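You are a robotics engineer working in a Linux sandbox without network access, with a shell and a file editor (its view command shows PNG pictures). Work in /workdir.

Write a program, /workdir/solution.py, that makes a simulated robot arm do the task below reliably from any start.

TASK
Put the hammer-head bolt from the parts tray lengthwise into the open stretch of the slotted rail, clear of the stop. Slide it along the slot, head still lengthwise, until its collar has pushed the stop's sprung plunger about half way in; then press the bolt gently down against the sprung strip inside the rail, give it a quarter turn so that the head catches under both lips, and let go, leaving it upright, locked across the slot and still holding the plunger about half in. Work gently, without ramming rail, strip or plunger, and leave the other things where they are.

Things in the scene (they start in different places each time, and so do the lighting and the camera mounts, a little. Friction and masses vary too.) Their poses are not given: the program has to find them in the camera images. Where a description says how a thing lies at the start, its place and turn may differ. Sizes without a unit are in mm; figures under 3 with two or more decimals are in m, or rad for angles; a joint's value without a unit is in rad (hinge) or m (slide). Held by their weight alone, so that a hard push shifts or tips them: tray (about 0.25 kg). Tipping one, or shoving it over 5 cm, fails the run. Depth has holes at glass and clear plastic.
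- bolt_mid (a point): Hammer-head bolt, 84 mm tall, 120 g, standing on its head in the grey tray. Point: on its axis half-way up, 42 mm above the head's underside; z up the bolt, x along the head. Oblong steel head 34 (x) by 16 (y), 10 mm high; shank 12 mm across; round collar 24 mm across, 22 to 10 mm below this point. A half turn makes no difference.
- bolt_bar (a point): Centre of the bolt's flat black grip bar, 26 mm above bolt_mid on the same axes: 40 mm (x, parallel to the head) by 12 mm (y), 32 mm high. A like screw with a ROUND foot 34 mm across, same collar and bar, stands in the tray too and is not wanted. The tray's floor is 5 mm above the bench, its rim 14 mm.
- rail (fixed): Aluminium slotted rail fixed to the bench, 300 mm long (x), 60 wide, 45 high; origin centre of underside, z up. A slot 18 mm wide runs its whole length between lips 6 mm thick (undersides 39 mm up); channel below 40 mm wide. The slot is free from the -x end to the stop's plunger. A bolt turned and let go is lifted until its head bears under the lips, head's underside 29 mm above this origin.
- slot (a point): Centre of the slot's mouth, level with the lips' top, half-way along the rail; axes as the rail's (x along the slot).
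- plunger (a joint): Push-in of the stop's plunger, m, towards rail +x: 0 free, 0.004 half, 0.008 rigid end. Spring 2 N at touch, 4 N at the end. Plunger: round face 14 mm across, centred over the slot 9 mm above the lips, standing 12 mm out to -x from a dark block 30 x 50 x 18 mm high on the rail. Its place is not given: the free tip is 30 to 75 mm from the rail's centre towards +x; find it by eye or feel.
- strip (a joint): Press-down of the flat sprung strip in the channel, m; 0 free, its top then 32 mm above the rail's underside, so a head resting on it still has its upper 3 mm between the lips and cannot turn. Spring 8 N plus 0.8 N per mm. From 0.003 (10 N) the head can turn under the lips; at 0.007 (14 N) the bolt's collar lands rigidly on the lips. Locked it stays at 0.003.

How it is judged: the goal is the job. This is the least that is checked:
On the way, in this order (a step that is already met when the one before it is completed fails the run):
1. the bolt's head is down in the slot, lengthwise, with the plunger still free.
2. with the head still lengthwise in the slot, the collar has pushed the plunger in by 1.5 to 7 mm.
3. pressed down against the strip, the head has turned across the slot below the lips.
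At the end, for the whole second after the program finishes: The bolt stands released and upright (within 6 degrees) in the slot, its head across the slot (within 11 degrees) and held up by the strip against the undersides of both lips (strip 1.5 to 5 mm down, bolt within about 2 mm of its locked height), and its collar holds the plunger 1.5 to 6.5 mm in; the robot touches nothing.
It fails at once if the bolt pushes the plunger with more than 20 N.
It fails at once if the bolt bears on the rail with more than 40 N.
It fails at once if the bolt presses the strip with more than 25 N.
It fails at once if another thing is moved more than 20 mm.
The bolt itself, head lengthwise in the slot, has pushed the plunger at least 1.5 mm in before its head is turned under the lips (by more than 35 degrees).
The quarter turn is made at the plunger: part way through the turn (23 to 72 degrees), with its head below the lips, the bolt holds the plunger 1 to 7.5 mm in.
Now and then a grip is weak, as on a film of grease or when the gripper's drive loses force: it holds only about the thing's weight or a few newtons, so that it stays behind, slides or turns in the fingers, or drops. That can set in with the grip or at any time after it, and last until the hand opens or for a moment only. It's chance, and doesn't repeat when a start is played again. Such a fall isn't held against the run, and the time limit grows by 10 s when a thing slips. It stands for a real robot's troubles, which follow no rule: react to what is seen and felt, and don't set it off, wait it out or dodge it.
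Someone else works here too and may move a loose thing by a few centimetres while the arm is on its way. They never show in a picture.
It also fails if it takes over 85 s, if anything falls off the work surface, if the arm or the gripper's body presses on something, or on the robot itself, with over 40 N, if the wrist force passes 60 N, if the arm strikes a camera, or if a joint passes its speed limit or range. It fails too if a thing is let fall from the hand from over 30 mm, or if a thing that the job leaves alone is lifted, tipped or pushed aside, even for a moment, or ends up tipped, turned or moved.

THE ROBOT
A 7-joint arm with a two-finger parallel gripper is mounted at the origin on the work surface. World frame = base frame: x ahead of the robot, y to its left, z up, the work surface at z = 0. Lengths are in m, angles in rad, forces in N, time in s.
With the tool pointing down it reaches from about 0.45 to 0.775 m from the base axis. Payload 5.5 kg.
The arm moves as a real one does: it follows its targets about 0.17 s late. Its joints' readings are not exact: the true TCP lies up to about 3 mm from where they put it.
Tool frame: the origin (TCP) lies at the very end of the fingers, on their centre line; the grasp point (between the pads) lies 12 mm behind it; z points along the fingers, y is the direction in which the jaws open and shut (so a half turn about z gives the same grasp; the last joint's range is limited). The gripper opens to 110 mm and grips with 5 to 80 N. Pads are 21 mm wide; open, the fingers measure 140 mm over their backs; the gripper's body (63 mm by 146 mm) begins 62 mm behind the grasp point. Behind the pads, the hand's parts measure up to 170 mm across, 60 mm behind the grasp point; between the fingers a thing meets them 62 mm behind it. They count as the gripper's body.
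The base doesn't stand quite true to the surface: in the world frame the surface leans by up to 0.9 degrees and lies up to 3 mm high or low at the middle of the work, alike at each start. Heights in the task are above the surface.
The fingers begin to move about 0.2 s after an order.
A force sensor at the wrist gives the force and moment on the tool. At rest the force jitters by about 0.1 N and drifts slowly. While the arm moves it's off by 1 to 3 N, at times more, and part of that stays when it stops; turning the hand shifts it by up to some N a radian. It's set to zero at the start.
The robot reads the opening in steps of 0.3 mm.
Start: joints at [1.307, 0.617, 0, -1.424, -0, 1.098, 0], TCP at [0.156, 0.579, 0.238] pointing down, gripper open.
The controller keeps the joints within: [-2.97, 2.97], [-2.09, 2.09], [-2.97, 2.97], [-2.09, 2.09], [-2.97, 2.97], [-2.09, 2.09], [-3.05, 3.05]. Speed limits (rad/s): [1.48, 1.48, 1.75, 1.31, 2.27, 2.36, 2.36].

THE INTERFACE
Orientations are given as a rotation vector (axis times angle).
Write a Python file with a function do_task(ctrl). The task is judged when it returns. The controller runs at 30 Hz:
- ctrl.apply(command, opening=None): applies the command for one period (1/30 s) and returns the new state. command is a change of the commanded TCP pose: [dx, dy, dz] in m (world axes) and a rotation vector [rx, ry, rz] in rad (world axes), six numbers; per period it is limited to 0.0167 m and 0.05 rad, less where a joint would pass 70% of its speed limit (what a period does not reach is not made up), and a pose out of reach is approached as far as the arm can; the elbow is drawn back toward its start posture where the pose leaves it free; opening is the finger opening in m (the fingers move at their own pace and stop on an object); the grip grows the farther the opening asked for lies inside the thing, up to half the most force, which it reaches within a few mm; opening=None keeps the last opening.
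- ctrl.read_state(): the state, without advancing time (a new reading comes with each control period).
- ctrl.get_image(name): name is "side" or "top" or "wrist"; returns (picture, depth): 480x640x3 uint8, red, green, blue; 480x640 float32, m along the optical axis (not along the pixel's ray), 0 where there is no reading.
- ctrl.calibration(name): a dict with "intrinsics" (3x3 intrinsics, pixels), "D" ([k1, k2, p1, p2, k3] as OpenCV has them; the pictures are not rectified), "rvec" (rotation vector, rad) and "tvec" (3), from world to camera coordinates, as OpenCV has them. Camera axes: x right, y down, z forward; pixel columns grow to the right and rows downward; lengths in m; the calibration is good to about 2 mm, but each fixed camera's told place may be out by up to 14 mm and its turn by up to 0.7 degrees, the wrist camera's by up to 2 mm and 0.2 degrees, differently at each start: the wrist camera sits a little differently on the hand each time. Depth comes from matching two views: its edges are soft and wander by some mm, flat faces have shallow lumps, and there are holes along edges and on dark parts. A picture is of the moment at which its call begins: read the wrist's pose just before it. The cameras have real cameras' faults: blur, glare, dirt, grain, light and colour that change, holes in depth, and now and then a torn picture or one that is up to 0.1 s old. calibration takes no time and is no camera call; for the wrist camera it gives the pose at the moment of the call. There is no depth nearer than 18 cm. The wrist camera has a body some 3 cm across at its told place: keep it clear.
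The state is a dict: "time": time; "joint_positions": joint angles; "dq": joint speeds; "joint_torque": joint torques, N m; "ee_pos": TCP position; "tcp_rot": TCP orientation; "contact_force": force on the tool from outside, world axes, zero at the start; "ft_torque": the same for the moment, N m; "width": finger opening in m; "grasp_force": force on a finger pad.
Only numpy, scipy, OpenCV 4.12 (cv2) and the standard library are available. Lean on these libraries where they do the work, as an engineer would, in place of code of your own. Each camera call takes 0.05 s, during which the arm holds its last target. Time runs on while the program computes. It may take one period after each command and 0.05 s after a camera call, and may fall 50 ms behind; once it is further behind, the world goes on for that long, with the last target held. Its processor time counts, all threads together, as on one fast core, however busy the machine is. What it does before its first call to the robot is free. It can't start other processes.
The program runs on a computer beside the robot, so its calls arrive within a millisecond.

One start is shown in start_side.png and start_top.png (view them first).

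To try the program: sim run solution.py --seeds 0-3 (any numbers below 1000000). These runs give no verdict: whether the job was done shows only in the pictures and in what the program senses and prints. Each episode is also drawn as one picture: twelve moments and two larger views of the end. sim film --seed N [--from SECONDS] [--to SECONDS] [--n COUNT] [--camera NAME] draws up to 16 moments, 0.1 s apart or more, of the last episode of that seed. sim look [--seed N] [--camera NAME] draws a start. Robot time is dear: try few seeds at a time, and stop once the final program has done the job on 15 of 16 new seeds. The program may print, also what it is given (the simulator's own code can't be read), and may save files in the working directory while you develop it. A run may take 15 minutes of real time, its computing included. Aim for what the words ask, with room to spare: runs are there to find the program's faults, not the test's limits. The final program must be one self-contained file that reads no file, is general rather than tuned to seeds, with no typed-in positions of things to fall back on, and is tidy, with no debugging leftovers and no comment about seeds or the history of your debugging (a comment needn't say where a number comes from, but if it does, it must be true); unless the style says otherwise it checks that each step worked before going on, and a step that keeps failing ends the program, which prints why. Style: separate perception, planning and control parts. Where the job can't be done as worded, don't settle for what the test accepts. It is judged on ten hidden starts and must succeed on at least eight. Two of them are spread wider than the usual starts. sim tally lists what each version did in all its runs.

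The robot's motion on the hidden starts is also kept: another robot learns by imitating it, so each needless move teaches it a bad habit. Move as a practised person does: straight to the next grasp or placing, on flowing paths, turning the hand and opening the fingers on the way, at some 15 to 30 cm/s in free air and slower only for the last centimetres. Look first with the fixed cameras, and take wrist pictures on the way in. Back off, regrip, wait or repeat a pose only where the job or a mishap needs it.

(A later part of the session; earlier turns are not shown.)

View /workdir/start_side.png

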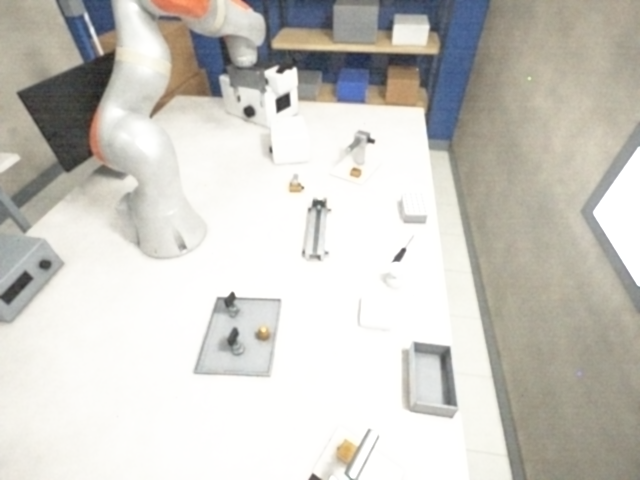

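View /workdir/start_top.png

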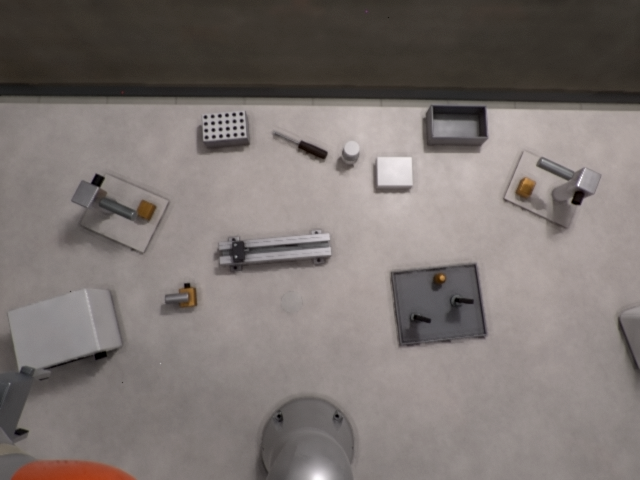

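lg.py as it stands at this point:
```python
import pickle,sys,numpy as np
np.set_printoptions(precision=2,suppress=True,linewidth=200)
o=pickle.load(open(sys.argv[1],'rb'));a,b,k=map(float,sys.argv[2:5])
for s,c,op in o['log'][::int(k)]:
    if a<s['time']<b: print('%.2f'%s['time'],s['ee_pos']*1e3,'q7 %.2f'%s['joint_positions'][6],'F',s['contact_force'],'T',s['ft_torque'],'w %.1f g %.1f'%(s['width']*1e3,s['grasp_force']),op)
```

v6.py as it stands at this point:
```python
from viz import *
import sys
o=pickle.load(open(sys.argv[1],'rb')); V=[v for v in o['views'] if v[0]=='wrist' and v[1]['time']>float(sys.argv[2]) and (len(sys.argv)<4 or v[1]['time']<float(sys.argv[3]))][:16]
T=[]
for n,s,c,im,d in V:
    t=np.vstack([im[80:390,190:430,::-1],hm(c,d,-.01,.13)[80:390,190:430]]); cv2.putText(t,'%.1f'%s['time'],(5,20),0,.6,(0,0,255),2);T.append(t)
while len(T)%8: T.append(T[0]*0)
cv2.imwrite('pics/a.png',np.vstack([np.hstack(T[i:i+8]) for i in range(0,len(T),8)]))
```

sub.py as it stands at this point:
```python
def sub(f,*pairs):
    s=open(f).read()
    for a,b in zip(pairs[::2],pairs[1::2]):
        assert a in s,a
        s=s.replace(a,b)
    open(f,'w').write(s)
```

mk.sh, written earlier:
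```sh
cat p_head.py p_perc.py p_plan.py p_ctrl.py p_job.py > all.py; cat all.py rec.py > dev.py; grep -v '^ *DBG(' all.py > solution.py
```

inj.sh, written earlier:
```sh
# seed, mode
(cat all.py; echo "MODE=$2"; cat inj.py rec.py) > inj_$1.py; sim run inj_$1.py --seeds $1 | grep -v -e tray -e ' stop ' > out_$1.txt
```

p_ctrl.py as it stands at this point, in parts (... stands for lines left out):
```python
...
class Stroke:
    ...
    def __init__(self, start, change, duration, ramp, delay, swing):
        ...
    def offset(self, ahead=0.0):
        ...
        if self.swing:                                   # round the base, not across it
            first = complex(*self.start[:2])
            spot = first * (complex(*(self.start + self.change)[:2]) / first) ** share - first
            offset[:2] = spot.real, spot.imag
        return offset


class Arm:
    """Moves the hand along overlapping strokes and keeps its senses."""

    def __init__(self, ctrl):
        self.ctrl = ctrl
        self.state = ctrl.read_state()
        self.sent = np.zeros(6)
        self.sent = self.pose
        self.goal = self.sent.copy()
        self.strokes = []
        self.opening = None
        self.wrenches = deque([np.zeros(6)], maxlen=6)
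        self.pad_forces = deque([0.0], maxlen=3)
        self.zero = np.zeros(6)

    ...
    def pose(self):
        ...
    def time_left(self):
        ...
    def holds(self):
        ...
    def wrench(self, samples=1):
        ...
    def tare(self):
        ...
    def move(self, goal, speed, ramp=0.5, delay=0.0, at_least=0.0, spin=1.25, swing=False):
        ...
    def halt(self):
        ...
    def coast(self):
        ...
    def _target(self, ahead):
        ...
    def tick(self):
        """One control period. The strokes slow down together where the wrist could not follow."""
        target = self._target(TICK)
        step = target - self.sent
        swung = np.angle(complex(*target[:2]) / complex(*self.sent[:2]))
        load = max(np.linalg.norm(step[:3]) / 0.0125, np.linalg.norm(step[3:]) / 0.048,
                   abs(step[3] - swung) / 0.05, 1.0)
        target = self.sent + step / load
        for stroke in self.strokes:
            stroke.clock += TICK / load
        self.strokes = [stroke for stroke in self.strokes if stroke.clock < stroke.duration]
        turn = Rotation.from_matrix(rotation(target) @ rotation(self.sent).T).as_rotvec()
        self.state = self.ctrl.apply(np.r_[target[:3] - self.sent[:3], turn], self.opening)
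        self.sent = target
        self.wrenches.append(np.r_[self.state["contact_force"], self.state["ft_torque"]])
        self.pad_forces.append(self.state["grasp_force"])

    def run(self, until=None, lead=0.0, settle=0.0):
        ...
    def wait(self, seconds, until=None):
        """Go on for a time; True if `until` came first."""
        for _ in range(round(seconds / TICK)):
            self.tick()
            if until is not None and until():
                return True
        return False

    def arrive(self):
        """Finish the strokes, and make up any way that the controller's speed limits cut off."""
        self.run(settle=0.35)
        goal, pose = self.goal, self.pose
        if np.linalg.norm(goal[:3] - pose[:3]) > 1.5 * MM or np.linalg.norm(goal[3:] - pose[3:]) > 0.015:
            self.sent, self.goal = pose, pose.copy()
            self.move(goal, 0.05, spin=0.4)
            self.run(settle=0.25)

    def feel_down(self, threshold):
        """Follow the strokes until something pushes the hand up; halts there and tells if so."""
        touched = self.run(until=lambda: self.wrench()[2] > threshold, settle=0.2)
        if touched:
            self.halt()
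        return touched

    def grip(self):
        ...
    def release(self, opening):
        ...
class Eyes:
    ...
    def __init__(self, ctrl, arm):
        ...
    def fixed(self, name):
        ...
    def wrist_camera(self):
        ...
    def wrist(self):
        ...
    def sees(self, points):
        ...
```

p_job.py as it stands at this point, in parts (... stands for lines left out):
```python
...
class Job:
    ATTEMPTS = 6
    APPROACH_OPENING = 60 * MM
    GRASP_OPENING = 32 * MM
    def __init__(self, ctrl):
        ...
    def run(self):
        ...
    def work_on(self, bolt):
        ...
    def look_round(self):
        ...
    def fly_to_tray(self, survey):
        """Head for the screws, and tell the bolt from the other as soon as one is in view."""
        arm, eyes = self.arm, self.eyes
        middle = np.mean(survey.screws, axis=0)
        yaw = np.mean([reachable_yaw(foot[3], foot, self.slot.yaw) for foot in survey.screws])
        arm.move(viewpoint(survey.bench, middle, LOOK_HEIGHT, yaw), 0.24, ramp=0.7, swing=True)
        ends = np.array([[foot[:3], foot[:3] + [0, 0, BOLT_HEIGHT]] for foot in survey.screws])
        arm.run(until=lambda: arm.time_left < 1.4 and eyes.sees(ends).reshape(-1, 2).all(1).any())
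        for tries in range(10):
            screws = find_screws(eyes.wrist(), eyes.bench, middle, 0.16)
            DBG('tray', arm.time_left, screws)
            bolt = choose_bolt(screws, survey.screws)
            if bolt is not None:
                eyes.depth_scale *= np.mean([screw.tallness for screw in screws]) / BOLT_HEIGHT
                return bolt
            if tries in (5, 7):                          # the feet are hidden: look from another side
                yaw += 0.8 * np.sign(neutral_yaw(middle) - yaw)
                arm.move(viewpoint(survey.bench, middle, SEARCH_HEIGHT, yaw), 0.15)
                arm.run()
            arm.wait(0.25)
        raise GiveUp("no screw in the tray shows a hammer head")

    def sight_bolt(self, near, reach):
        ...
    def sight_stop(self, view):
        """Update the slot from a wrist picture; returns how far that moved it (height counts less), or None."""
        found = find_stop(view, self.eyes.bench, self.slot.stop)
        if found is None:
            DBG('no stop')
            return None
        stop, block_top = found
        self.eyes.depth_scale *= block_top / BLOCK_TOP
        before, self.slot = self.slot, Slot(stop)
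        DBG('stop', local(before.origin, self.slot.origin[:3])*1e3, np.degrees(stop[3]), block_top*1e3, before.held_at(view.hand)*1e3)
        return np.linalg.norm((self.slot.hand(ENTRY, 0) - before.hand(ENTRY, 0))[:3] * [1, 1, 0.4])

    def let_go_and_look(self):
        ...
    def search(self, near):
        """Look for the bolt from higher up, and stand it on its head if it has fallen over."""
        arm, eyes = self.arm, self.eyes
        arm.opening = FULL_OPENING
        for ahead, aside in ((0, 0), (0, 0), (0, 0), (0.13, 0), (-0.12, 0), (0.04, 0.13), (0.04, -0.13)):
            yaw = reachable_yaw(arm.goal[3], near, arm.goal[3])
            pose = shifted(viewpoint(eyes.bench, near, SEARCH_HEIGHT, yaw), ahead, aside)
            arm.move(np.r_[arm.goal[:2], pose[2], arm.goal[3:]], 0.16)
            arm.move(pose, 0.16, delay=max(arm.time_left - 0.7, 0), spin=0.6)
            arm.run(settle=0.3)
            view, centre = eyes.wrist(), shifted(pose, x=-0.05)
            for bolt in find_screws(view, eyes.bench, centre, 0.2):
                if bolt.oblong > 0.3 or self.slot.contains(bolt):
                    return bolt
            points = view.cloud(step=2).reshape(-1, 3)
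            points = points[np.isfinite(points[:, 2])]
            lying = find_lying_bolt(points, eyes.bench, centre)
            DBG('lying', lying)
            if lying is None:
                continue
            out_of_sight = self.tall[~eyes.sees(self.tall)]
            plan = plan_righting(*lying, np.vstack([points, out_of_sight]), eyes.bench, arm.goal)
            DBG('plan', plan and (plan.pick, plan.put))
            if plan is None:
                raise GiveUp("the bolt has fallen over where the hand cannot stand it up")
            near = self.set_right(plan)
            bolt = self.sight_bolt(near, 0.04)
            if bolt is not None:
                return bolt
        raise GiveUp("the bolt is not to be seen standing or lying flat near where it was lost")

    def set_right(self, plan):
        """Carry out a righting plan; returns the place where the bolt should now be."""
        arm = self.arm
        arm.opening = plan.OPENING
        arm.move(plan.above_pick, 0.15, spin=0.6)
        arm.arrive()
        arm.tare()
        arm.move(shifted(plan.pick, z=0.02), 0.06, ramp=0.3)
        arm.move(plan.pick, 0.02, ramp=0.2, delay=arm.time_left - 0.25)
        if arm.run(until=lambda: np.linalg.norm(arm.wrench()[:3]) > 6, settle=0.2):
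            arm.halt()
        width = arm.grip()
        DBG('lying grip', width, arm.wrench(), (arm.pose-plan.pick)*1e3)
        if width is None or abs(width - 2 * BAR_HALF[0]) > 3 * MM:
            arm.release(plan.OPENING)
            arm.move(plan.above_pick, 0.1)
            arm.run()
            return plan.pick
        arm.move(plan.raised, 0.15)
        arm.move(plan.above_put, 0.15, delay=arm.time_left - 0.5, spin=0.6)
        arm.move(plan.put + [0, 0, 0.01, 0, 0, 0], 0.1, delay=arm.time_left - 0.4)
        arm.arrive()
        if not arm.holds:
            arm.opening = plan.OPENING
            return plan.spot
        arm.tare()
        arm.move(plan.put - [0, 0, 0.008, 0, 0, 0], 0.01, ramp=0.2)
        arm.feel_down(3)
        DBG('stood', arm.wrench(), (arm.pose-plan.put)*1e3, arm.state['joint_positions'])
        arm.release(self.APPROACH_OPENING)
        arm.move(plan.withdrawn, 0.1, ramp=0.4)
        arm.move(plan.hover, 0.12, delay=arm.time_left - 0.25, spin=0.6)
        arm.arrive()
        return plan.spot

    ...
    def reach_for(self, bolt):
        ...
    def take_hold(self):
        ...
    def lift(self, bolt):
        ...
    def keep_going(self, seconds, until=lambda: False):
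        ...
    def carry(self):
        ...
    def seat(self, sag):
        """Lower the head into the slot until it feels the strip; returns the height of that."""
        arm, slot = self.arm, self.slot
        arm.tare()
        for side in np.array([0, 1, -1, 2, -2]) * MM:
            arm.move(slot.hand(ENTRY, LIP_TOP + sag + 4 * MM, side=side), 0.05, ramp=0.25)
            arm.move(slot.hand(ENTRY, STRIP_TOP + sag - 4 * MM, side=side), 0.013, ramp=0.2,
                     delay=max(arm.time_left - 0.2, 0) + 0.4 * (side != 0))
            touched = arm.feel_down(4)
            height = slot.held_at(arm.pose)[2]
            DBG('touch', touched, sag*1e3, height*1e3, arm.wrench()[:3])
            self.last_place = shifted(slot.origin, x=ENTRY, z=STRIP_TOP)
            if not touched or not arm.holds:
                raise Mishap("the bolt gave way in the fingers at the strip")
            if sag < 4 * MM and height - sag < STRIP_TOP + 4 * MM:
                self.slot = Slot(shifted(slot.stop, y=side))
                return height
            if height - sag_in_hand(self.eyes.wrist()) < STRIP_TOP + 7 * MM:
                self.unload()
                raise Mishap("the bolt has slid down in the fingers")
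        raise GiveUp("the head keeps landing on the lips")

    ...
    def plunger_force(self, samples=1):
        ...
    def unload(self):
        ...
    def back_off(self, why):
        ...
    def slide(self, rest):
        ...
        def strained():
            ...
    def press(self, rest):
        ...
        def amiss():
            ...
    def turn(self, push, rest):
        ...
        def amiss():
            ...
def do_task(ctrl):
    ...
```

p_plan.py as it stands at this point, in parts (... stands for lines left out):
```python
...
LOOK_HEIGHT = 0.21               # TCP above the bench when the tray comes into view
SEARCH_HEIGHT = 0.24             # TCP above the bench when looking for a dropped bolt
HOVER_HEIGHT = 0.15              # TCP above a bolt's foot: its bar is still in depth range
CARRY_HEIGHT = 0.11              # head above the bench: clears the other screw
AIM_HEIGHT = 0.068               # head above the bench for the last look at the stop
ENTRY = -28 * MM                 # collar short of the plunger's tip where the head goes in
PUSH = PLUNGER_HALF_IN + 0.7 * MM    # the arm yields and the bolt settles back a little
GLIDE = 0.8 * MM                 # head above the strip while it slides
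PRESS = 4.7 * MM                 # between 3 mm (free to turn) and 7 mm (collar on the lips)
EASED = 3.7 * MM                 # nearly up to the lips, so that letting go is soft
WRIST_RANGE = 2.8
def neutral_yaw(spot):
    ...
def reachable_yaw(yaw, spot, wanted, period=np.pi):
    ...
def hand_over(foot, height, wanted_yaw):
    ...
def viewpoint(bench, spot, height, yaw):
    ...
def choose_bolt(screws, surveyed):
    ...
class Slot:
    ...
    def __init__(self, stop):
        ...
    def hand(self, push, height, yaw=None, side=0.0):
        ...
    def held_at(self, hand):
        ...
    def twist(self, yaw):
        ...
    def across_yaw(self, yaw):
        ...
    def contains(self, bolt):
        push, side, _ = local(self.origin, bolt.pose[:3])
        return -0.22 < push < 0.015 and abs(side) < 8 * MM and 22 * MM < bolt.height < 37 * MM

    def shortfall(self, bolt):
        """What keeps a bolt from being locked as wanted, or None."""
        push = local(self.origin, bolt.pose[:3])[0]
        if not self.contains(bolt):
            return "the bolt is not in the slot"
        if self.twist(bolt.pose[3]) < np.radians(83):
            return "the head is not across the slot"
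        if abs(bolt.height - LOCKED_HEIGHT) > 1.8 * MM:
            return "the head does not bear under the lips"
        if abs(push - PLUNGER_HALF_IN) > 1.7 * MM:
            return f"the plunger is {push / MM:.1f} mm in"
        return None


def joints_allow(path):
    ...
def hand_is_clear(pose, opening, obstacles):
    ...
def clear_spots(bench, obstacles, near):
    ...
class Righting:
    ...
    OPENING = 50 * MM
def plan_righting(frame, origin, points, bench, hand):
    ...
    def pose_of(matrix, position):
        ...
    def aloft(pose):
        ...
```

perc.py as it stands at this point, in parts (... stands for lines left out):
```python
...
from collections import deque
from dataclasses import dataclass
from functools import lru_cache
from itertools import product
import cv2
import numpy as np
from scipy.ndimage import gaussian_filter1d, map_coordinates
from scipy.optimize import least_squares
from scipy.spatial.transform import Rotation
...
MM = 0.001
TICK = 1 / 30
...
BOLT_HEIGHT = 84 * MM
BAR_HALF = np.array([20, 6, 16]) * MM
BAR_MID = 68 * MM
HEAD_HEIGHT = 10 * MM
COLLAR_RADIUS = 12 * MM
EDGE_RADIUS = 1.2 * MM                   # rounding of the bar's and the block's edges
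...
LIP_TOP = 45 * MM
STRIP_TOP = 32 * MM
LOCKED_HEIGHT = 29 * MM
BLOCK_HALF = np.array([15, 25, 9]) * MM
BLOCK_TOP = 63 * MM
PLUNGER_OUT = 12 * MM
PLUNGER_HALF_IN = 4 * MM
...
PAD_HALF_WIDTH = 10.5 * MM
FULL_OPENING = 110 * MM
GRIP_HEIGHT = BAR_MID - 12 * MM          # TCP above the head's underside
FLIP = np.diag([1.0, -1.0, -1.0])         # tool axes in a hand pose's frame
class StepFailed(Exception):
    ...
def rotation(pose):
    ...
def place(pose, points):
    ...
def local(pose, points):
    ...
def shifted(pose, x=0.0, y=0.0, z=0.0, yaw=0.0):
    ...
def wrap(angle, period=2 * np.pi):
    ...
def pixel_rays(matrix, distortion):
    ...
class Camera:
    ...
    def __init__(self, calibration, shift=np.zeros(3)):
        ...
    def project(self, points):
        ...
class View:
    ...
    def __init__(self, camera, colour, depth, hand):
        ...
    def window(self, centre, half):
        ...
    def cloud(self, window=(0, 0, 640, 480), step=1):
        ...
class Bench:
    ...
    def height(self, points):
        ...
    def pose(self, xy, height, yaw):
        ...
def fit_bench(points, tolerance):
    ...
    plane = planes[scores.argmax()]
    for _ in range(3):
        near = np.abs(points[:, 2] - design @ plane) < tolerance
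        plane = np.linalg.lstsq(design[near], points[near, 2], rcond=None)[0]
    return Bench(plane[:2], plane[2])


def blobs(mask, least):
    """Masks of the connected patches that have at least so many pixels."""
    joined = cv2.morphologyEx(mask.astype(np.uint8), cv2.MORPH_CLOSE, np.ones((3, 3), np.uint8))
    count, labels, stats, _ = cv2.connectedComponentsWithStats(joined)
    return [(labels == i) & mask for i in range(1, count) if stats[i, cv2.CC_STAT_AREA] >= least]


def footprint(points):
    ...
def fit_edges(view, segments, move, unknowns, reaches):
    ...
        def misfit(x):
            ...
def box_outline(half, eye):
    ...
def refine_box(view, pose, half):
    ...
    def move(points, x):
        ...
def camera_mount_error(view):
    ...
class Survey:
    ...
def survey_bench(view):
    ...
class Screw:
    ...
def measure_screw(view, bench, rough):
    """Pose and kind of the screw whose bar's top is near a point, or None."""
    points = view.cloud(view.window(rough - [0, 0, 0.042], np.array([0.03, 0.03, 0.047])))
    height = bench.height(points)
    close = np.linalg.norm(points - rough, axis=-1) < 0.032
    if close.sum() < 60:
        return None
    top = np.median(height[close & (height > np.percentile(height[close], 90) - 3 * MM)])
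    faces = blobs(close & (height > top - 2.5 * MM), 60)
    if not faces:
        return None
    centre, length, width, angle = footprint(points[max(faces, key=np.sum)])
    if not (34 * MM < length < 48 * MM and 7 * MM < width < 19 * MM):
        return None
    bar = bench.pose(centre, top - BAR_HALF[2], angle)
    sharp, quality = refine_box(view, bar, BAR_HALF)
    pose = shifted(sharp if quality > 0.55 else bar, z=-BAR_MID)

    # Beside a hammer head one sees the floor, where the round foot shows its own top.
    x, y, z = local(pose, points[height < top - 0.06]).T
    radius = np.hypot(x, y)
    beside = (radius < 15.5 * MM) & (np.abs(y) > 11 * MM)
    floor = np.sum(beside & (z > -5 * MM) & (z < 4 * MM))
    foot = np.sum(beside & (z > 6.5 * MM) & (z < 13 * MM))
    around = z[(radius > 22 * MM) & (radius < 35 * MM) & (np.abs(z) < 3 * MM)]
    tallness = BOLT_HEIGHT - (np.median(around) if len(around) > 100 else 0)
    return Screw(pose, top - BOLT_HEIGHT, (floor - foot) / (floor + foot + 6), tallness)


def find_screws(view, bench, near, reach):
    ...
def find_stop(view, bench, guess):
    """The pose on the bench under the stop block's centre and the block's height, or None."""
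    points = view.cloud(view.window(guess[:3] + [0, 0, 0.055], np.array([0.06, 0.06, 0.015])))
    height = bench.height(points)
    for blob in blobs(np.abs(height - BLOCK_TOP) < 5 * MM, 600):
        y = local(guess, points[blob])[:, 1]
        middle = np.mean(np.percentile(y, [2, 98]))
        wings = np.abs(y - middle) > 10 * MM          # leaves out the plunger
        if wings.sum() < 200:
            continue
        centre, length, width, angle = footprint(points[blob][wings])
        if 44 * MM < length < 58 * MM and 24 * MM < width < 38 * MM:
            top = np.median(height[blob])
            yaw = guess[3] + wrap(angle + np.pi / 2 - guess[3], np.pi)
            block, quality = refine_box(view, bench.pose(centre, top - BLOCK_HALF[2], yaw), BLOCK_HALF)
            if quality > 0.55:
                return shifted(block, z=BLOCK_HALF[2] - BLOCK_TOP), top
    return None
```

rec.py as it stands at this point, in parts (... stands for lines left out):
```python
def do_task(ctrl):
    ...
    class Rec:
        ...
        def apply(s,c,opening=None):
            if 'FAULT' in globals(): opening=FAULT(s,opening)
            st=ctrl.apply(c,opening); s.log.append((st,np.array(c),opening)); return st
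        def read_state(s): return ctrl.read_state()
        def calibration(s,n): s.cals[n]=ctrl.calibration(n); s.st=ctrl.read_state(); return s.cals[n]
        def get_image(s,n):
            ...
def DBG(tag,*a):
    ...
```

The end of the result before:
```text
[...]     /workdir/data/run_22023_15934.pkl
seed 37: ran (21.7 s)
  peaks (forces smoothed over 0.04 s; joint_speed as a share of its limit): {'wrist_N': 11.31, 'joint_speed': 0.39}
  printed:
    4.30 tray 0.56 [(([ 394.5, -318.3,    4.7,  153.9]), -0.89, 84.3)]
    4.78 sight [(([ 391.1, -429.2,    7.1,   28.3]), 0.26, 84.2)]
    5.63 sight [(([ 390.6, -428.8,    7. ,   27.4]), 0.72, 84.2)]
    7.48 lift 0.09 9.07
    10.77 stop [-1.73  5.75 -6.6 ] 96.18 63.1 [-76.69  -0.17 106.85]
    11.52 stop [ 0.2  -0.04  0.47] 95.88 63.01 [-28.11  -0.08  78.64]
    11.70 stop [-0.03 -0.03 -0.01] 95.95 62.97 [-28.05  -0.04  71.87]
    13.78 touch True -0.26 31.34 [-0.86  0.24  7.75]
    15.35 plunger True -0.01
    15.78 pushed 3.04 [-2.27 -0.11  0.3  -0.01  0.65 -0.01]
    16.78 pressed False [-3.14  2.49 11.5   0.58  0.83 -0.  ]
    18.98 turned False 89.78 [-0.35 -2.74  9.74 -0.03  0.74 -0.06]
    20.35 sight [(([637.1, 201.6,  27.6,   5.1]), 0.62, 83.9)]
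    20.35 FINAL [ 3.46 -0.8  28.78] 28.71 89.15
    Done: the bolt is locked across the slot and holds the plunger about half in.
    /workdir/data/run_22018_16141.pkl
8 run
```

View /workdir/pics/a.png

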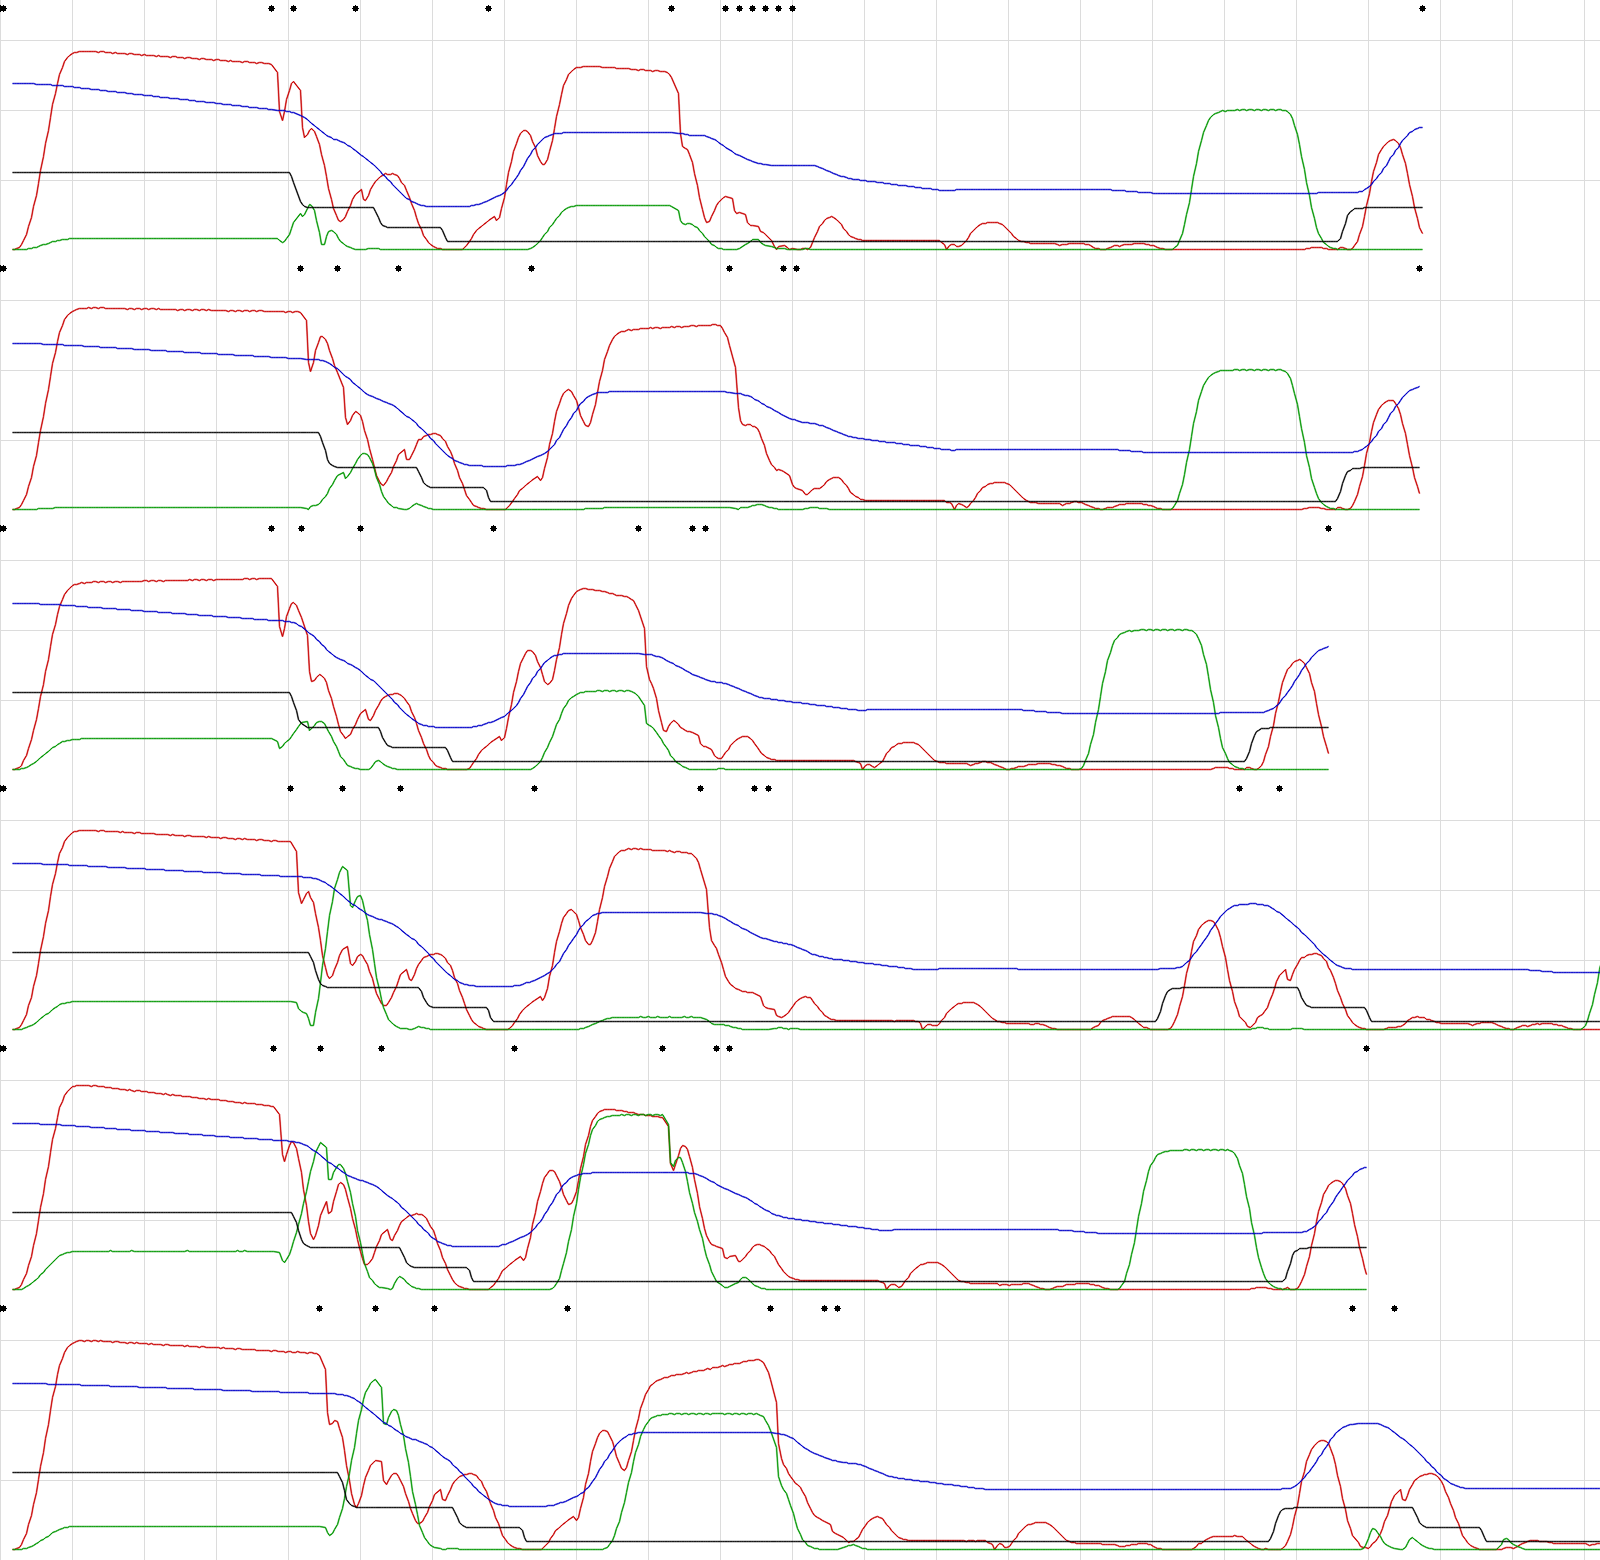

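```bash
cd /workdir; python3 lg.py data/run_21989_13286.pkl 12.3 15.6 4; echo; python3 lg.py data/run_22024_15824.pkl 13.5 16.4 5; echo; python3 lg.py data/run_22023_15934.pkl 6.5 13.6 12; python3 v6.py data/run_21989_13286.pkl 5
```

View /workdir/pics/a.png

```text
12.35 [485.91 190.57  91.34] q7 -1.04 F [-0.4  -0.5  -1.26] T [ 0.01 -0.   -0.  ] w 11.8 g 31.1 0.0
12.48 [485.91 190.55  89.6 ] q7 -1.04 F [ 0.07 -0.32 -1.46] T [0.01 0.   0.  ] w 11.8 g 31.1 0.0
12.62 [485.92 190.54  87.87] q7 -1.04 F [-0.07 -0.28 -1.71] T [ 0.01  0.   -0.  ] w 11.8 g 31.1 0.0
12.75 [485.96 190.54  86.2 ] q7 -1.04 F [-1.26 -0.15  3.21] T [0.01 0.19 0.  ] w 11.8 g 31.1 0.0
12.88 [485.89 190.51  86.32] q7 -1.04 F [-0.23  0.09 -0.97] T [0.01 0.   0.01] w 11.8 g 31.1 0.0
13.02 [485.96 190.8   87.08] q7 -1.04 F [ 0.   -0.3  -1.23] T [-0.    0.01 -0.  ] w 11.8 g 31.1 0.0
13.15 [486.23 192.88  87.27] q7 -1.04 F [ 0.23 -0.4  -1.49] T [-0.02  0.   -0.  ] w 11.8 g 31.1 0.0
13.28 [486.75 197.15  87.28] q7 -1.03 F [-0.09 -0.27 -1.65] T [0.   0.01 0.01] w 11.8 g 31.1 0.0
13.42 [487.38 202.22  87.25] q7 -1.03 F [-0.23 -0.2  -1.35] T [ 0.01  0.   -0.  ] w 11.8 g 31.1 0.0
13.55 [488.01 207.39  87.22] q7 -1.02 F [-0.3  -0.31 -1.85] T [ 0.02 -0.   -0.  ] w 11.8 g 31.1 0.0
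13.68 [488.52 211.61  87.18] q7 -1.01 F [-0.16  0.32 -1.76] T [0.03 0.   0.  ] w 11.8 g 31.1 0.0
13.82 [488.81 214.05  87.16] q7 -1.01 F [ 0.15 -0.25 -1.71] T [ 0.01 -0.    0.01] w 11.8 g 31.1 0.0
13.95 [489.01 215.53  87.15] q7 -1.01 F [ 0.04 -0.36 -1.74] T [-0.    0.01  0.  ] w 11.8 g 31.1 0.0
14.08 [489.16 216.78  87.14] q7 -1.01 F [-0.57 -0.12 -1.52] T [ 0.01 -0.    0.  ] w 11.8 g 31.1 0.0
14.22 [489.31 217.99  87.14] q7 -1.01 F [ 0.08 -0.43 -1.33] T [0.   0.01 0.01] w 11.8 g 31.1 0.0
14.35 [489.44 219.13  87.12] q7 -1.00 F [-0.21 -0.93 -1.2 ] T [-0.14  0.02 -0.01] w 11.8 g 31.1 0.0
14.48 [489.58 220.23  87.11] q7 -1.00 F [-0.09 -1.07 -1.22] T [-0.14  0.02  0.01] w 11.8 g 31.1 0.0
14.62 [489.64 220.78  87.11] q7 -1.00 F [-0.23 -0.91 -1.16] T [-0.15  0.02  0.01] w 11.8 g 31.1 0.0
14.75 [489.66 220.91  87.11] q7 -1.00 F [ 0.03 -0.76 -1.16] T [-0.15  0.02 -0.  ] w 11.8 g 31.1 0.0
14.88 [489.65 220.88  87.08] q7 -1.00 F [-0.07 -0.44 -1.3 ] T [-0.08  0.    0.  ] w 11.8 g 31.1 0.0
15.02 [489.67 220.87  87.07] q7 -1.00 F [-0.28 -0.22 -1.63] T [-0.04  0.02 -0.01] w 11.8 g 31.1 0.0
15.15 [489.65 220.82  87.06] q7 -1.00 F [-0.18 -0.12 -1.07] T [ 0.01  0.   -0.  ] w 11.8 g 31.1 0.0
15.28 [489.53 219.96  87.05] q7 -1.01 F [-0.34  0.29 -1.08] T [0.03 0.   0.  ] w 11.8 g 31.1 0.0
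15.42 [489.27 217.85  87.06] q7 -1.01 F [ 0.22  0.13 -1.19] T [0.01 0.01 0.01] w 11.8 g 31.1 0.0
15.55 [488.97 215.32  87.08] q7 -1.01 F [-0.2   0.04 -1.5 ] T [ 0.02 -0.    0.01] w 11.8 g 31.1 0.0

13.65 [651.3  146.53  87.23] q7 -1.51 F [ 0.5   0.51 -1.44] T [ 0.03 -0.01  0.01] w 11.8 g 40.0 0.0
13.82 [651.38 146.55  85.89] q7 -1.51 F [-0.76  0.05  6.18] T [-0.05  0.24  0.01] w 11.8 g 40.0 0.0
13.98 [651.32 146.65  86.88] q7 -1.52 F [ 0.61  0.17 -1.54] T [ 0.01 -0.02  0.01] w 11.8 g 40.0 0.0
14.15 [650.77 148.84  87.1 ] q7 -1.52 F [ 1.07 -0.18 -1.73] T [ 0.   -0.03  0.01] w 11.8 g 40.0 0.0
14.32 [649.52 154.25  87.09] q7 -1.51 F [ 0.76  0.19 -1.76] T [ 0.02 -0.02  0.  ] w 11.8 g 40.0 0.0
14.48 [648.03 160.6   87.03] q7 -1.51 F [ 0.54  0.22 -1.21] T [ 0.03 -0.02  0.01] w 11.8 g 40.0 0.0
14.65 [646.69 166.37  86.97] q7 -1.50 F [ 1.02  0.35 -1.4 ] T [ 0.02 -0.02  0.01] w 11.8 g 40.0 0.0
14.82 [645.93 169.63  86.93] q7 -1.50 F [ 0.48 -0.17 -1.52] T [ 0.03 -0.02 -0.  ] w 11.8 g 40.0 0.0
14.98 [645.52 171.38  86.91] q7 -1.50 F [ 0.86 -0.07 -1.28] T [ 0.02 -0.02  0.01] w 11.8 g 40.0 0.0
15.15 [645.17 172.88  86.89] q7 -1.50 F [ 0.66  0.23 -1.67] T [ 0.03 -0.02  0.01] w 11.8 g 19.3 0.0
15.32 [644.84 174.32  86.89] q7 -1.50 F [ 0.48 -0.77 -0.05] T [-0.19 -0.03  0.02] w 11.8 g 19.3 0.0
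15.48 [644.58 175.63  86.95] q7 -1.50 F [ 0.74 -1.17  0.89] T [-0.25 -0.03  0.  ] w 11.8 g 19.3 0.0
15.65 [644.4  176.49  86.95] q7 -1.50 F [ 0.54 -1.06  0.69] T [-0.24 -0.05  0.01] w 11.8 g 19.3 0.0
15.82 [644.11 177.77  86.93] q7 -1.50 F [ 0.94 -1.01  0.58] T [-0.23 -0.08 -0.  ] w 11.8 g 19.3 0.0
15.98 [643.8  179.12  86.92] q7 -1.50 F [ 0.83 -1.05  0.52] T [-0.21 -0.08  0.01] w 11.8 g 19.3 0.0
16.15 [643.7  179.53  86.91] q7 -1.50 F [ 0.73 -1.04  0.63] T [-0.17 -0.07  0.01] w 11.8 g 19.3 0.0
16.32 [643.72 179.42  86.93] q7 -1.50 F [ 0.59 -0.01  0.06] T [-0.02 -0.05 -0.01] w 11.8 g 19.3 0.0

6.73 [ 358.1  -381.15   62.63] q7 -2.34 F [-0.1   0.45  1.15] T [ 0.07  0.05 -0.01] w 11.8 g 39.9 0.0
7.13 [ 358.05 -381.04   68.95] q7 -2.33 F [-0.48 -0.02 -1.7 ] T [0.01 0.01 0.  ] w 11.8 g 39.9 0.0
7.58 [ 358.06 -380.75  103.91] q7 -2.33 F [-0.05 -0.03 -2.3 ] T [ 0.    0.01 -0.01] w 11.8 g 39.9 0.0
7.98 [ 366.19 -375.72  161.25] q7 -2.30 F [-1.22 -1.04 -1.1 ] T [-0.05  0.09  0.01] w 11.8 g 39.9 0.0
8.38 [ 425.06 -334.84  168.65] q7 -2.17 F [ 0.25 -0.88 -1.26] T [-0.03 -0.   -0.  ] w 11.8 g 39.9 0.0
8.78 [ 495.76 -268.36  168.72] q7 -1.99 F [ 0.34 -0.28 -1.49] T [-0.01 -0.02 -0.01] w 11.8 g 39.9 0.0
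9.18 [ 556.79 -187.2   168.71] q7 -1.82 F [-0.51 -0.09 -1.83] T [-0.01 -0.01  0.  ] w 11.8 g 39.9 0.0
9.58 [605.   -93.   168.71] q7 -1.65 F [-0.11 -0.34 -1.73] T [-0.01 -0.02  0.  ] w 11.8 g 39.9 0.0
9.98 [637.71  12.3  168.7 ] q7 -1.48 F [ 0.54 -0.47 -1.88] T [-0.01 -0.03  0.01] w 11.8 g 40.0 0.0
10.43 [651.69 111.43 163.69] q7 -1.34 F [ 0.05  0.97 -1.24] T [ 0.03 -0.01  0.01] w 11.8 g 40.0 0.0
10.83 [657.03 131.8  142.34] q7 -1.31 F [ 0.47  0.57 -1.58] T [ 0.03 -0.01  0.  ] w 11.8 g 40.0 0.0
11.33 [656.79 132.75 124.58] q7 -1.31 F [-0.34 -0.25 -1.62] T [ 0.01 -0.01  0.  ] w 11.8 g 40.0 0.0
11.78 [657.59 132.29 118.45] q7 -1.31 F [ 0.44  0.02 -1.2 ] T [ 0.01  0.01 -0.  ] w 11.8 g 40.0 0.0
12.18 [657.66 132.11 107.4 ] q7 -1.31 F [ 0.46  0.45 -1.64] T [ 0.  0. -0.] w 11.8 g 40.0 0.0
12.58 [657.69 132.07 102.09] q7 -1.32 F [-0.18  0.22 -1.27] T [ 0.01 -0.01 -0.01] w 11.8 g 40.0 0.0
12.98 [657.71 132.04  96.89] q7 -1.32 F [ 0.35  0.43 -1.5 ] T [ 0.  0. -0.] w 11.8 g 40.0 0.0
13.43 [657.84 132.    91.61] q7 -1.32 F [-1.08 -0.66  5.84] T [-0.06  0.3   0.  ] w 11.8 g 40.0 0.0
```

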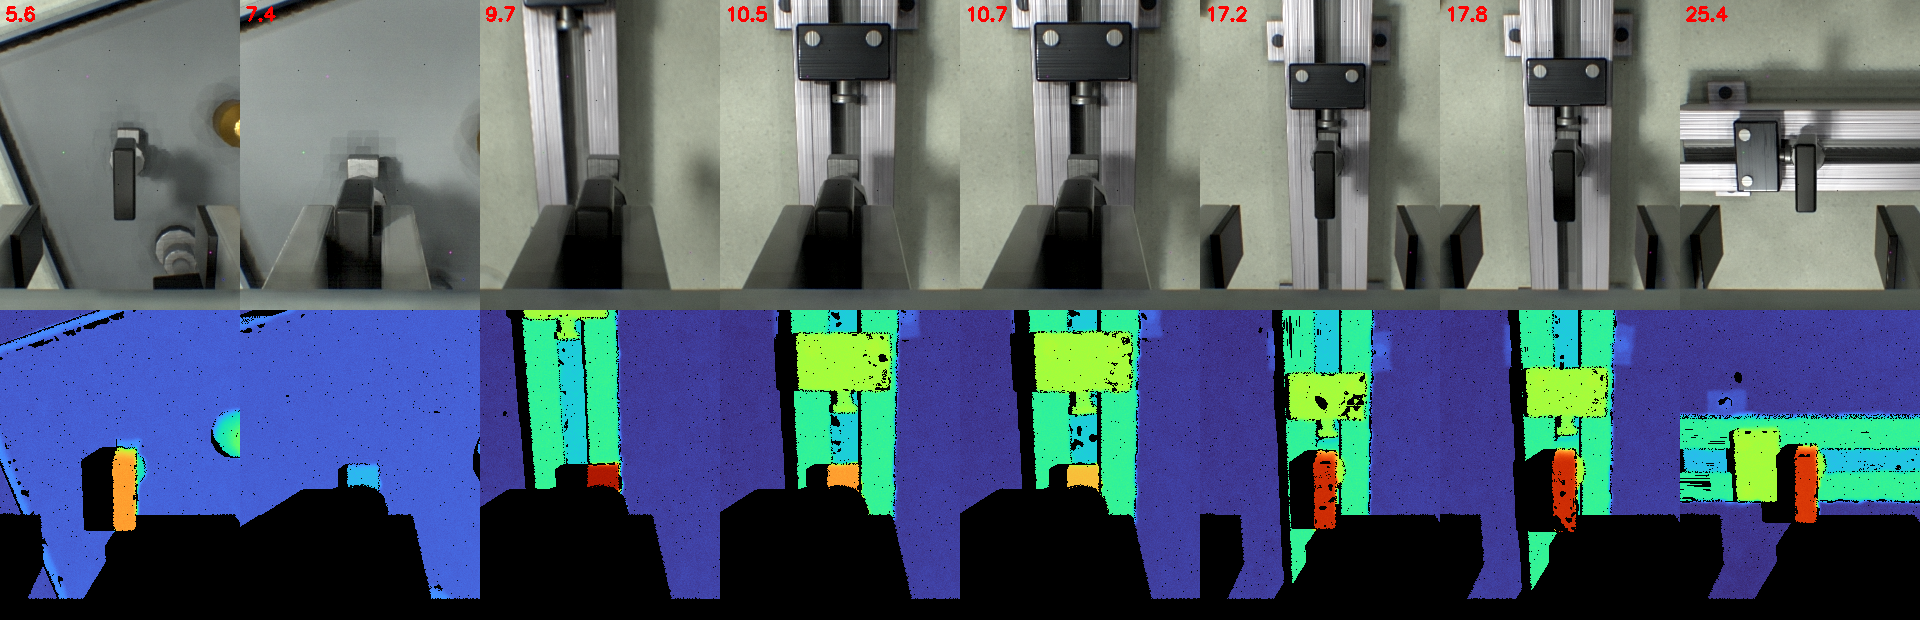

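```bash
cd /workdir; cat > t11.py <<'E'
import pickle,re,numpy as np
from scipy.optimize import least_squares
np.set_printoptions(precision=3,suppress=True,linewidth=200)
D=[]
for f in re.findall('/workdir/data\S*',open('out.txt').read()):
    L=pickle.load(open(f,'rb'))['log']; t=np.array([s['time'] for s,_,_ in L]); p=np.array([s['ee_pos'] for s,_,_ in L]); c=p[0]+np.cumsum([c[:3] for _,c,_ in L],0); D.append((t,p,c))
def model(x,t,c):
    a=c[0].copy(); out=[]; 
    for i in range(len(t)):
        dt=t[i]-t[i-1] if i else 1/30
        u=np.array([np.interp(t[i]-x[0]-dt/2,t,c[:,k]) for k in range(3)])
        a=a+(u-a)*(1-np.exp(-dt/x[1])); out.append(a)
    return np.array(out)
r=least_squares(lambda x:np.concatenate([(model(x,t,c)-p).ravel() for t,p,c in D[:3]]),[.08,.085]); print(r.x)
for t,p,c in D:
    e=np.linalg.norm(model(r.x,t,c)-p,axis=1)*1e3; lag=np.linalg.norm(c-p,axis=1)*1e3
    print([round(e[(lag>=a)&(lag<b)].max(),2) for a,b in((0,2),(2,5),(5,10),(10,20),(20,99))])
E
python3 t11.py 2>/dev/null
```

```text
[0.069 0.087]
[np.float64(0.36), np.float64(0.28), np.float64(0.32), np.float64(0.47), np.float64(1.1)]
[np.float64(0.35), np.float64(0.24), np.float64(0.32), np.float64(0.7), np.float64(1.17)]
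[np.float64(0.33), np.float64(0.25), np.float64(0.42), np.float64(0.69), np.float64(1.12)]
[np.float64(0.31), np.float64(0.29), np.float64(0.33), np.float64(0.71), np.float64(1.07)]
[np.float64(0.31), np.float64(0.3), np.float64(0.35), np.float64(0.5), np.float64(1.11)]
[np.float64(0.61), np.float64(0.23), np.float64(0.35), np.float64(0.65), np.float64(1.04)]
[np.float64(0.57), np.float64(0.23), np.float64(0.3), np.float64(0.59), np.float64(1.18)]
[np.float64(0.58), np.float64(0.25), np.float64(0.3), np.float64(0.61), np.float64(1.06)]
```

```bash
cd /workdir; python3 - <<'E'
from sub import sub
c=open('p_ctrl.py').read()
a=c.index('    def arrive('); b=c.index('    def feel_down(')
c=c[:a]+c[b:]
open('p_ctrl.py','w').write(c)
sub('p_ctrl.py','class Arm:','''class Follower:
    """Predicts the hand's pose from the targets sent, to notice way that the controller cut off."""

    DELAY, LAG = 0.069, 0.087        # fitted to the arm's recorded response

    def __init__(self, time, pose):
        self.times, self.targets = deque([time], maxlen=8), deque([pose], maxlen=8)
        self.expected = pose
        self.wary_until = time

    def lost_way(self, time, target, pose):
        """Take in one period; returns how far the controller's target is from ours."""
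        period = time - self.times[-1]
        self.times.append(time)
        self.targets.append(target)
        heard = [np.interp(time - self.DELAY - period / 2, self.times, axis) for axis in np.transpose(self.targets)]
        self.expected = heard + (self.expected - heard) * np.exp(-period / self.LAG)
        error = pose - self.expected
        weights = [1, 1, 1, 0.1, 0.1, 0.1]
        excess = np.linalg.norm(error * weights) - 0.03 * np.linalg.norm((target - pose) * weights)
        if excess > 1.8 * MM:
            self.wary_until = time + 1.0
        if time >= self.wary_until or excess < 0.3 * MM:
            return np.zeros(6)
        self.expected = pose
        self.targets = deque((sent + error for sent in self.targets), maxlen=8)
        return error


class Arm:''',
"        self.strokes = []\n        self.opening","        self.follower = Follower(self.state[\"time\"], self.sent)\n        self.strokes = []\n        self.opening",
"        self.sent = target\n",'''        self.sent = target + self.follower.lost_way(self.state["time"], target, self.pose)
''',
'''        """Follow the strokes until something pushes the hand up; halts there and tells if so."""
        touched = self.run(until=lambda: self.wrench()[2] > threshold, settle=0.2)
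        if touched:
            self.halt()
        return touched
''','''        """Follow the strokes until the held thing is pushed up (True) or lost, and halt there."""
        stopped = self.run(until=lambda: self.wrench()[2] > threshold or not self.holds, settle=0.2)
        if stopped:
            self.halt()
        return stopped and self.holds
''',
'''    def sees(''','''    def rescale(self, measured, true):
        """Correct the depth's scale from a height that is known."""
        self.depth_scale = np.clip(self.depth_scale * measured / true, 0.975, 1.025)

    def sees(''')
sub('p_job.py','arm.arrive()','arm.run(settle=0.3)',"if not touched or not arm.holds:","if not touched:",
"eyes.depth_scale *= np.mean([screw.tallness for screw in screws]) / BOLT_HEIGHT","eyes.rescale(np.mean([screw.tallness for screw in screws]), BOLT_HEIGHT)",
"self.eyes.depth_scale *= block_top / BLOCK_TOP","self.eyes.rescale(block_top, BLOCK_TOP)")
sub('p_plan.py','''        push = local(self.origin, bolt.pose[:3])[0]
''','''        push, side, _ = local(self.origin, bolt.pose[:3])
''','''> 1.8 * MM:
            return "the head does not bear under the lips"''','''> 1.8 * MM or abs(side) > 4 * MM:
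            return "the head does not bear squarely under the lips"''')
sub('p_perc.py','def blobs(mask, least):','def blobs(mask, least, bridge=3):','np.ones((3, 3), np.uint8))\n    count','np.ones((bridge, bridge), np.uint8))\n    count',
'at least so many pixels."""','at least so many pixels; small gaps are bridged."""',
"top - 2.5 * MM), 60)","top - 2.5 * MM), 60, bridge=7)","< 5 * MM, 600)","< 5 * MM, 600, bridge=5)")
sub('rec.py',"            st=ctrl.apply(c,opening)","            if 'CUT' in globals(): c=CUT(s,c)\n            st=ctrl.apply(c,opening)")
open('rec.py','a').write('''
_lw=Follower.lost_way; _n=[0]
def _lw2(self,t,a,b):
    e=_lw(self,t,a,b)
    if e.any() and _n[0]<12: _n[0]+=1; print('%.2f LOST'%t,e*1e3)
    return e
Follower.lost_way=_lw2
''')
E
cat > exp.py <<'E'
def CUT(s,c):
    t=s.log[-1][0]['time'] if s.log else 0
    return np.array(c)*.6 if 2<t<2.4 or 11<t<11.3 else c
_s=Job.sight_bolt; _k=[0]
def _s2(self,near,reach):
    b=_s(self,near,reach); _k[0]+=1
    if _k[0]==1 and b: b.pose=b.pose+[.02,-.02,0,.3,0,0]
    return b
Job.sight_bolt=_s2
E
sh mk.sh; cat all.py exp.py rec.py > dev2.py; sim run dev2.py --seeds 40-41 | grep -v drawn; sh inj.sh 22 "('carry',.5,.01200,99)"; cat out_22.txt
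```

```text
seed 40: ran (21.62 s, 0.05 s of it while the program computed)
  peaks (forces smoothed over 0.04 s; joint_speed as a share of its limit): {'wrist_N': 11.61, 'joint_speed': 0.39}
  printed:
    2.18 LOST [-1.38  4.22  0.19 -0.68 -0.21 -0.02]
    2.22 LOST [-1.2   2.49  0.08 -0.07  0.05  0.03]
    2.25 LOST [-1.25  2.77  0.1   0.01  0.01  0.08]
    2.28 LOST [-1.32  3.14  0.11  0.02  0.01  0.09]
    2.32 LOST [-1.49  3.75  0.13 -0.1   0.01  0.05]
    2.35 LOST [-1.59  4.04  0.14 -0.15  0.    0.04]
    2.38 LOST [-1.58  4.26  0.18 -0.17 -0.08  0.09]
    2.42 LOST [-1.6   4.44  0.17 -0.16 -0.05  0.08]
    2.45 LOST [-1.58  4.51  0.17 -0.19 -0.03  0.06]
    2.48 LOST [-1.48  4.4   0.16 -0.08 -0.02  0.1 ]
    2.52 LOST [-1.21  3.77  0.14  0.11 -0.02  0.15]
    2.55 LOST [-0.86  2.81  0.1   0.08 -0.01  0.08]
    4.02 tray 0.85 [(([ 444.1, -272.6,    5.6,   97.1]), -0.93, 84.3)]
    4.43 sight [(([ 371.9, -324.7,    6.6,   63.9]), 0.87, 83.9)]
    5.42 sight [(([ 371.2, -324.1,    6.4,   63.6]), 0.74, 83.9)]
    5.67 sight [(([ 371.3, -324.1,    6.4,   62.9]), 0.73, 83.9)]
    6.52 sight [(([ 371.6, -323.9,    6.4,   63.3]), 0.7, 84.0)]
    8.37 lift 0.04 9.13
    0.00 q 0.64
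    10.62 stop [  6.62 -13.98  19.55] 77.71 62.93 [-83.63  -5.51 130.64]
    11.37 stop [ 2.14 -0.65  0.03] 77.53 63.15 [-28.11   1.41  92.57]
    11.55 stop [ 0.09 -0.04  0.49] 77.59 63.02 [-30.13   1.    81.1 ]
    13.63 touch True -0.12 31.26 [-1.17 -0.74  7.7 ]
    15.23 plunger True 0.28
    15.70 pushed 3.06 [-2.7  -0.39  0.5  -0.04  0.66 -0.  ]
    16.70 pressed False [-3.35  1.29 11.8   0.37  0.84  0.  ]
    18.90 turned False 89.77 [-2.36 -0.18 10.31  0.02  0.62  0.01]
    20.27 sight [(([557.7,  82.7,  28.9, 167. ]), 0.52, 83.8)]
    20.27 FINAL [ 4.26 -0.48 28.88] 28.44 89.36
    Done: the bolt is locked across the slot and holds the plunger about half in.
    /workdir/data/run_22122_22889.pkl
seed 41: ran (33.6 s)
  peaks (forces smoothed over 0.04 s; joint_speed as a share of its limit): {'wrist_N': 11.01, 'joint_speed': 0.53}
  printed:
    2.20 LOST [-0.73  4.18  0.12  1.84 -0.09 -0.12]
    2.23 LOST [-0.76  2.5   0.06  1.36  0.    0.03]
    2.27 LOST [-0.8   2.79  0.07  1.58  0.    0.05]
    2.30 LOST [-0.81  3.16  0.08  1.78  0.    0.06]
    2.33 LOST [-0.88  3.8   0.1   2.04 -0.01  0.02]
    2.37 LOST [-0.93  4.12  0.1   2.2  -0.    0.  ]
    2.40 LOST [-0.92  4.3   0.11  2.29 -0.02  0.02]
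    2.43 LOST [-0.9   4.48  0.11  2.38 -0.02  0.02]
    2.47 LOST [-0.84  4.46  0.11  2.45 -0.01  0.05]
    2.50 LOST [-0.65  3.76  0.09  2.18 -0.01  0.08]
    2.53 LOST [-0.44  2.81  0.06  1.6   0.01  0.02]
    2.60 LOST [-0.41  3.39  0.09  1.76 -0.04 -0.06]
    3.50 tray 0.8 [(([ 387.1, -160.3,    5. ,  149. ]), -0.93, 83.6)]
    4.65 sight []
    5.47 sight [(([ 446.8, -262.4,    5.2,  137.8]), 0.94, 84.3)]
    8.98 lift 18.53 9.09
    11.05 sight [(([ 434.8, -252.1,    5.2,  136.1]), 0.77, 84.4)]
    11.05 FINAL [-421.07  304.93    1.49] 4.24 37.6
    11.1 s: the bolt stayed behind in the fingers; taking the bolt again
    11.77 sight [(([ 435.1, -252.1,    5.1,  136.2]), 0.82, 84.4)]
    13.62 lift 0.26 9.12
    16.30 stop [-12.15  -9.8   -5.14] 99.52 63.27 [-73.79  13.67 106.96]
    17.05 stop [-0.43 -0.55  1.28] 99.59 63.02 [-29.23  -1.03  77.83]
    17.23 stop [-0.02  0.06  0.04] 99.56 63.02 [-28.71  -0.65  70.5 ]
    19.32 touch True -0.51 31.01 [-2.29  0.06  6.31]
    21.35 plunger False 1.25
    23.95 sight [(([687.7, 189. ,  31.2, 100.3]), -0.74, 84.0)]
    23.95 FINAL [-9.89  0.11 32.02] 31.68 0.73
    23.9 s: the plunger is not felt where the collar should meet it; taking the bolt again
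    24.50 sight [(([687.7, 189.7,  31.2,  99.2]), -0.76, 84.0)]
    27.18 plunger True 0.42
    27.68 pushed 3.2 [-2.95 -0.37  0.44 -0.    0.69  0.  ]
    28.68 pressed False [-3.29  2.03 11.26  0.52  0.73 -0.  ]
    30.88 turned False 89.79 [-3.14 -0.57  9.84  0.15  0.9   0.03]
    32.25 sight [(([685.6, 202.6,  28.2,   9.4]), 0.39, 83.9)]
    32.25 FINAL [ 3.96 -0.02 29.11] 28.71 89.87
    Done: the bolt is locked across the slot and holds the plunger about half in.
    /workdir/data/run_22131_22890.pkl
2 run
seed 22: ran (43.21 s, 0.47 s of it while the program computed)
  peaks (forces smoothed over 0.04 s; joint_speed as a share of its limit): {'wrist_N': 11.1, 'joint_speed': 0.45}
  printed:
    4.94 sight [(([ 406.8, -327.3,    6. ,  169.8]), 0.72, 84.2)]
    5.76 sight [(([ 407.2, -328.4,    6.2,  170.1]), 0.73, 84.2)]
    7.61 lift -0.01 9.08
    INJECT ('carry', 0.5, 0.012, 99) 8.4917
    10.76 lying (([[-0.86,  0.06,  0.51],
           [ 0.52,  0.1 ,  0.85],
           [-0.01,  0.99, -0.12]]), ([ 0.48, -0.19,  0.02]))
    10.81 plan (([ 0.51, -0.14,  0.01, -2.05,  0.27, -0.49]), ([ 0.47, -0.13,  0.06, -1.33,  0.47,  1.06]))
    16.23 lying grip 0.04 [ 0.26 -0.31  0.05  0.01  0.01  0.  ] [ 0.    0.    0.01 -0.01  0.01  0.  ]
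    23.39 stood [ 0.81  0.15  7.78  1.18  0.63 -0.18] [-0.01  0.01 -0.43 -0.04  0.02  0.08] [-0.66  1.34  0.26 -1.03  0.28  1.78 -2.64]
    28.23 sight [(([ 469.7, -129.9,    0.5,   29.7]), 0.78, 84.2)]
    28.2 s: the bolt fell from the fingers; taking the bolt again
    28.88 sight [(([ 469.4, -129.7,    0.5,   30.2]), 0.78, 84.3)]
    30.73 lift -0.03 9.09
    0.00 q 0.58
    35.29 touch True -0.66 31.01 [-0.88  0.03  8.41]
    36.86 plunger True 0.06
    37.29 pushed 3.09 [-2.52 -0.03  0.86 -0.08  0.66  0.01]
    38.29 pressed False [-3.38  1.8  11.92  0.4   0.73  0.01]
    40.49 turned False 89.78 [-1.46  0.25 10.53  0.05  0.67  0.01]
    41.86 sight [(([540.4,  99.1,  28.6,   4.4]), 0.69, 84.1)]
    41.86 FINAL [ 3.5  -0.65 29.  ] 28.65 89.45
    Done: the bolt is locked across the slot and holds the plunger about half in.
    /workdir/data/run_22161_25551.pkl
seed 22 drawn, picture: /workdir/pics/film_69_22.png
1 run
```

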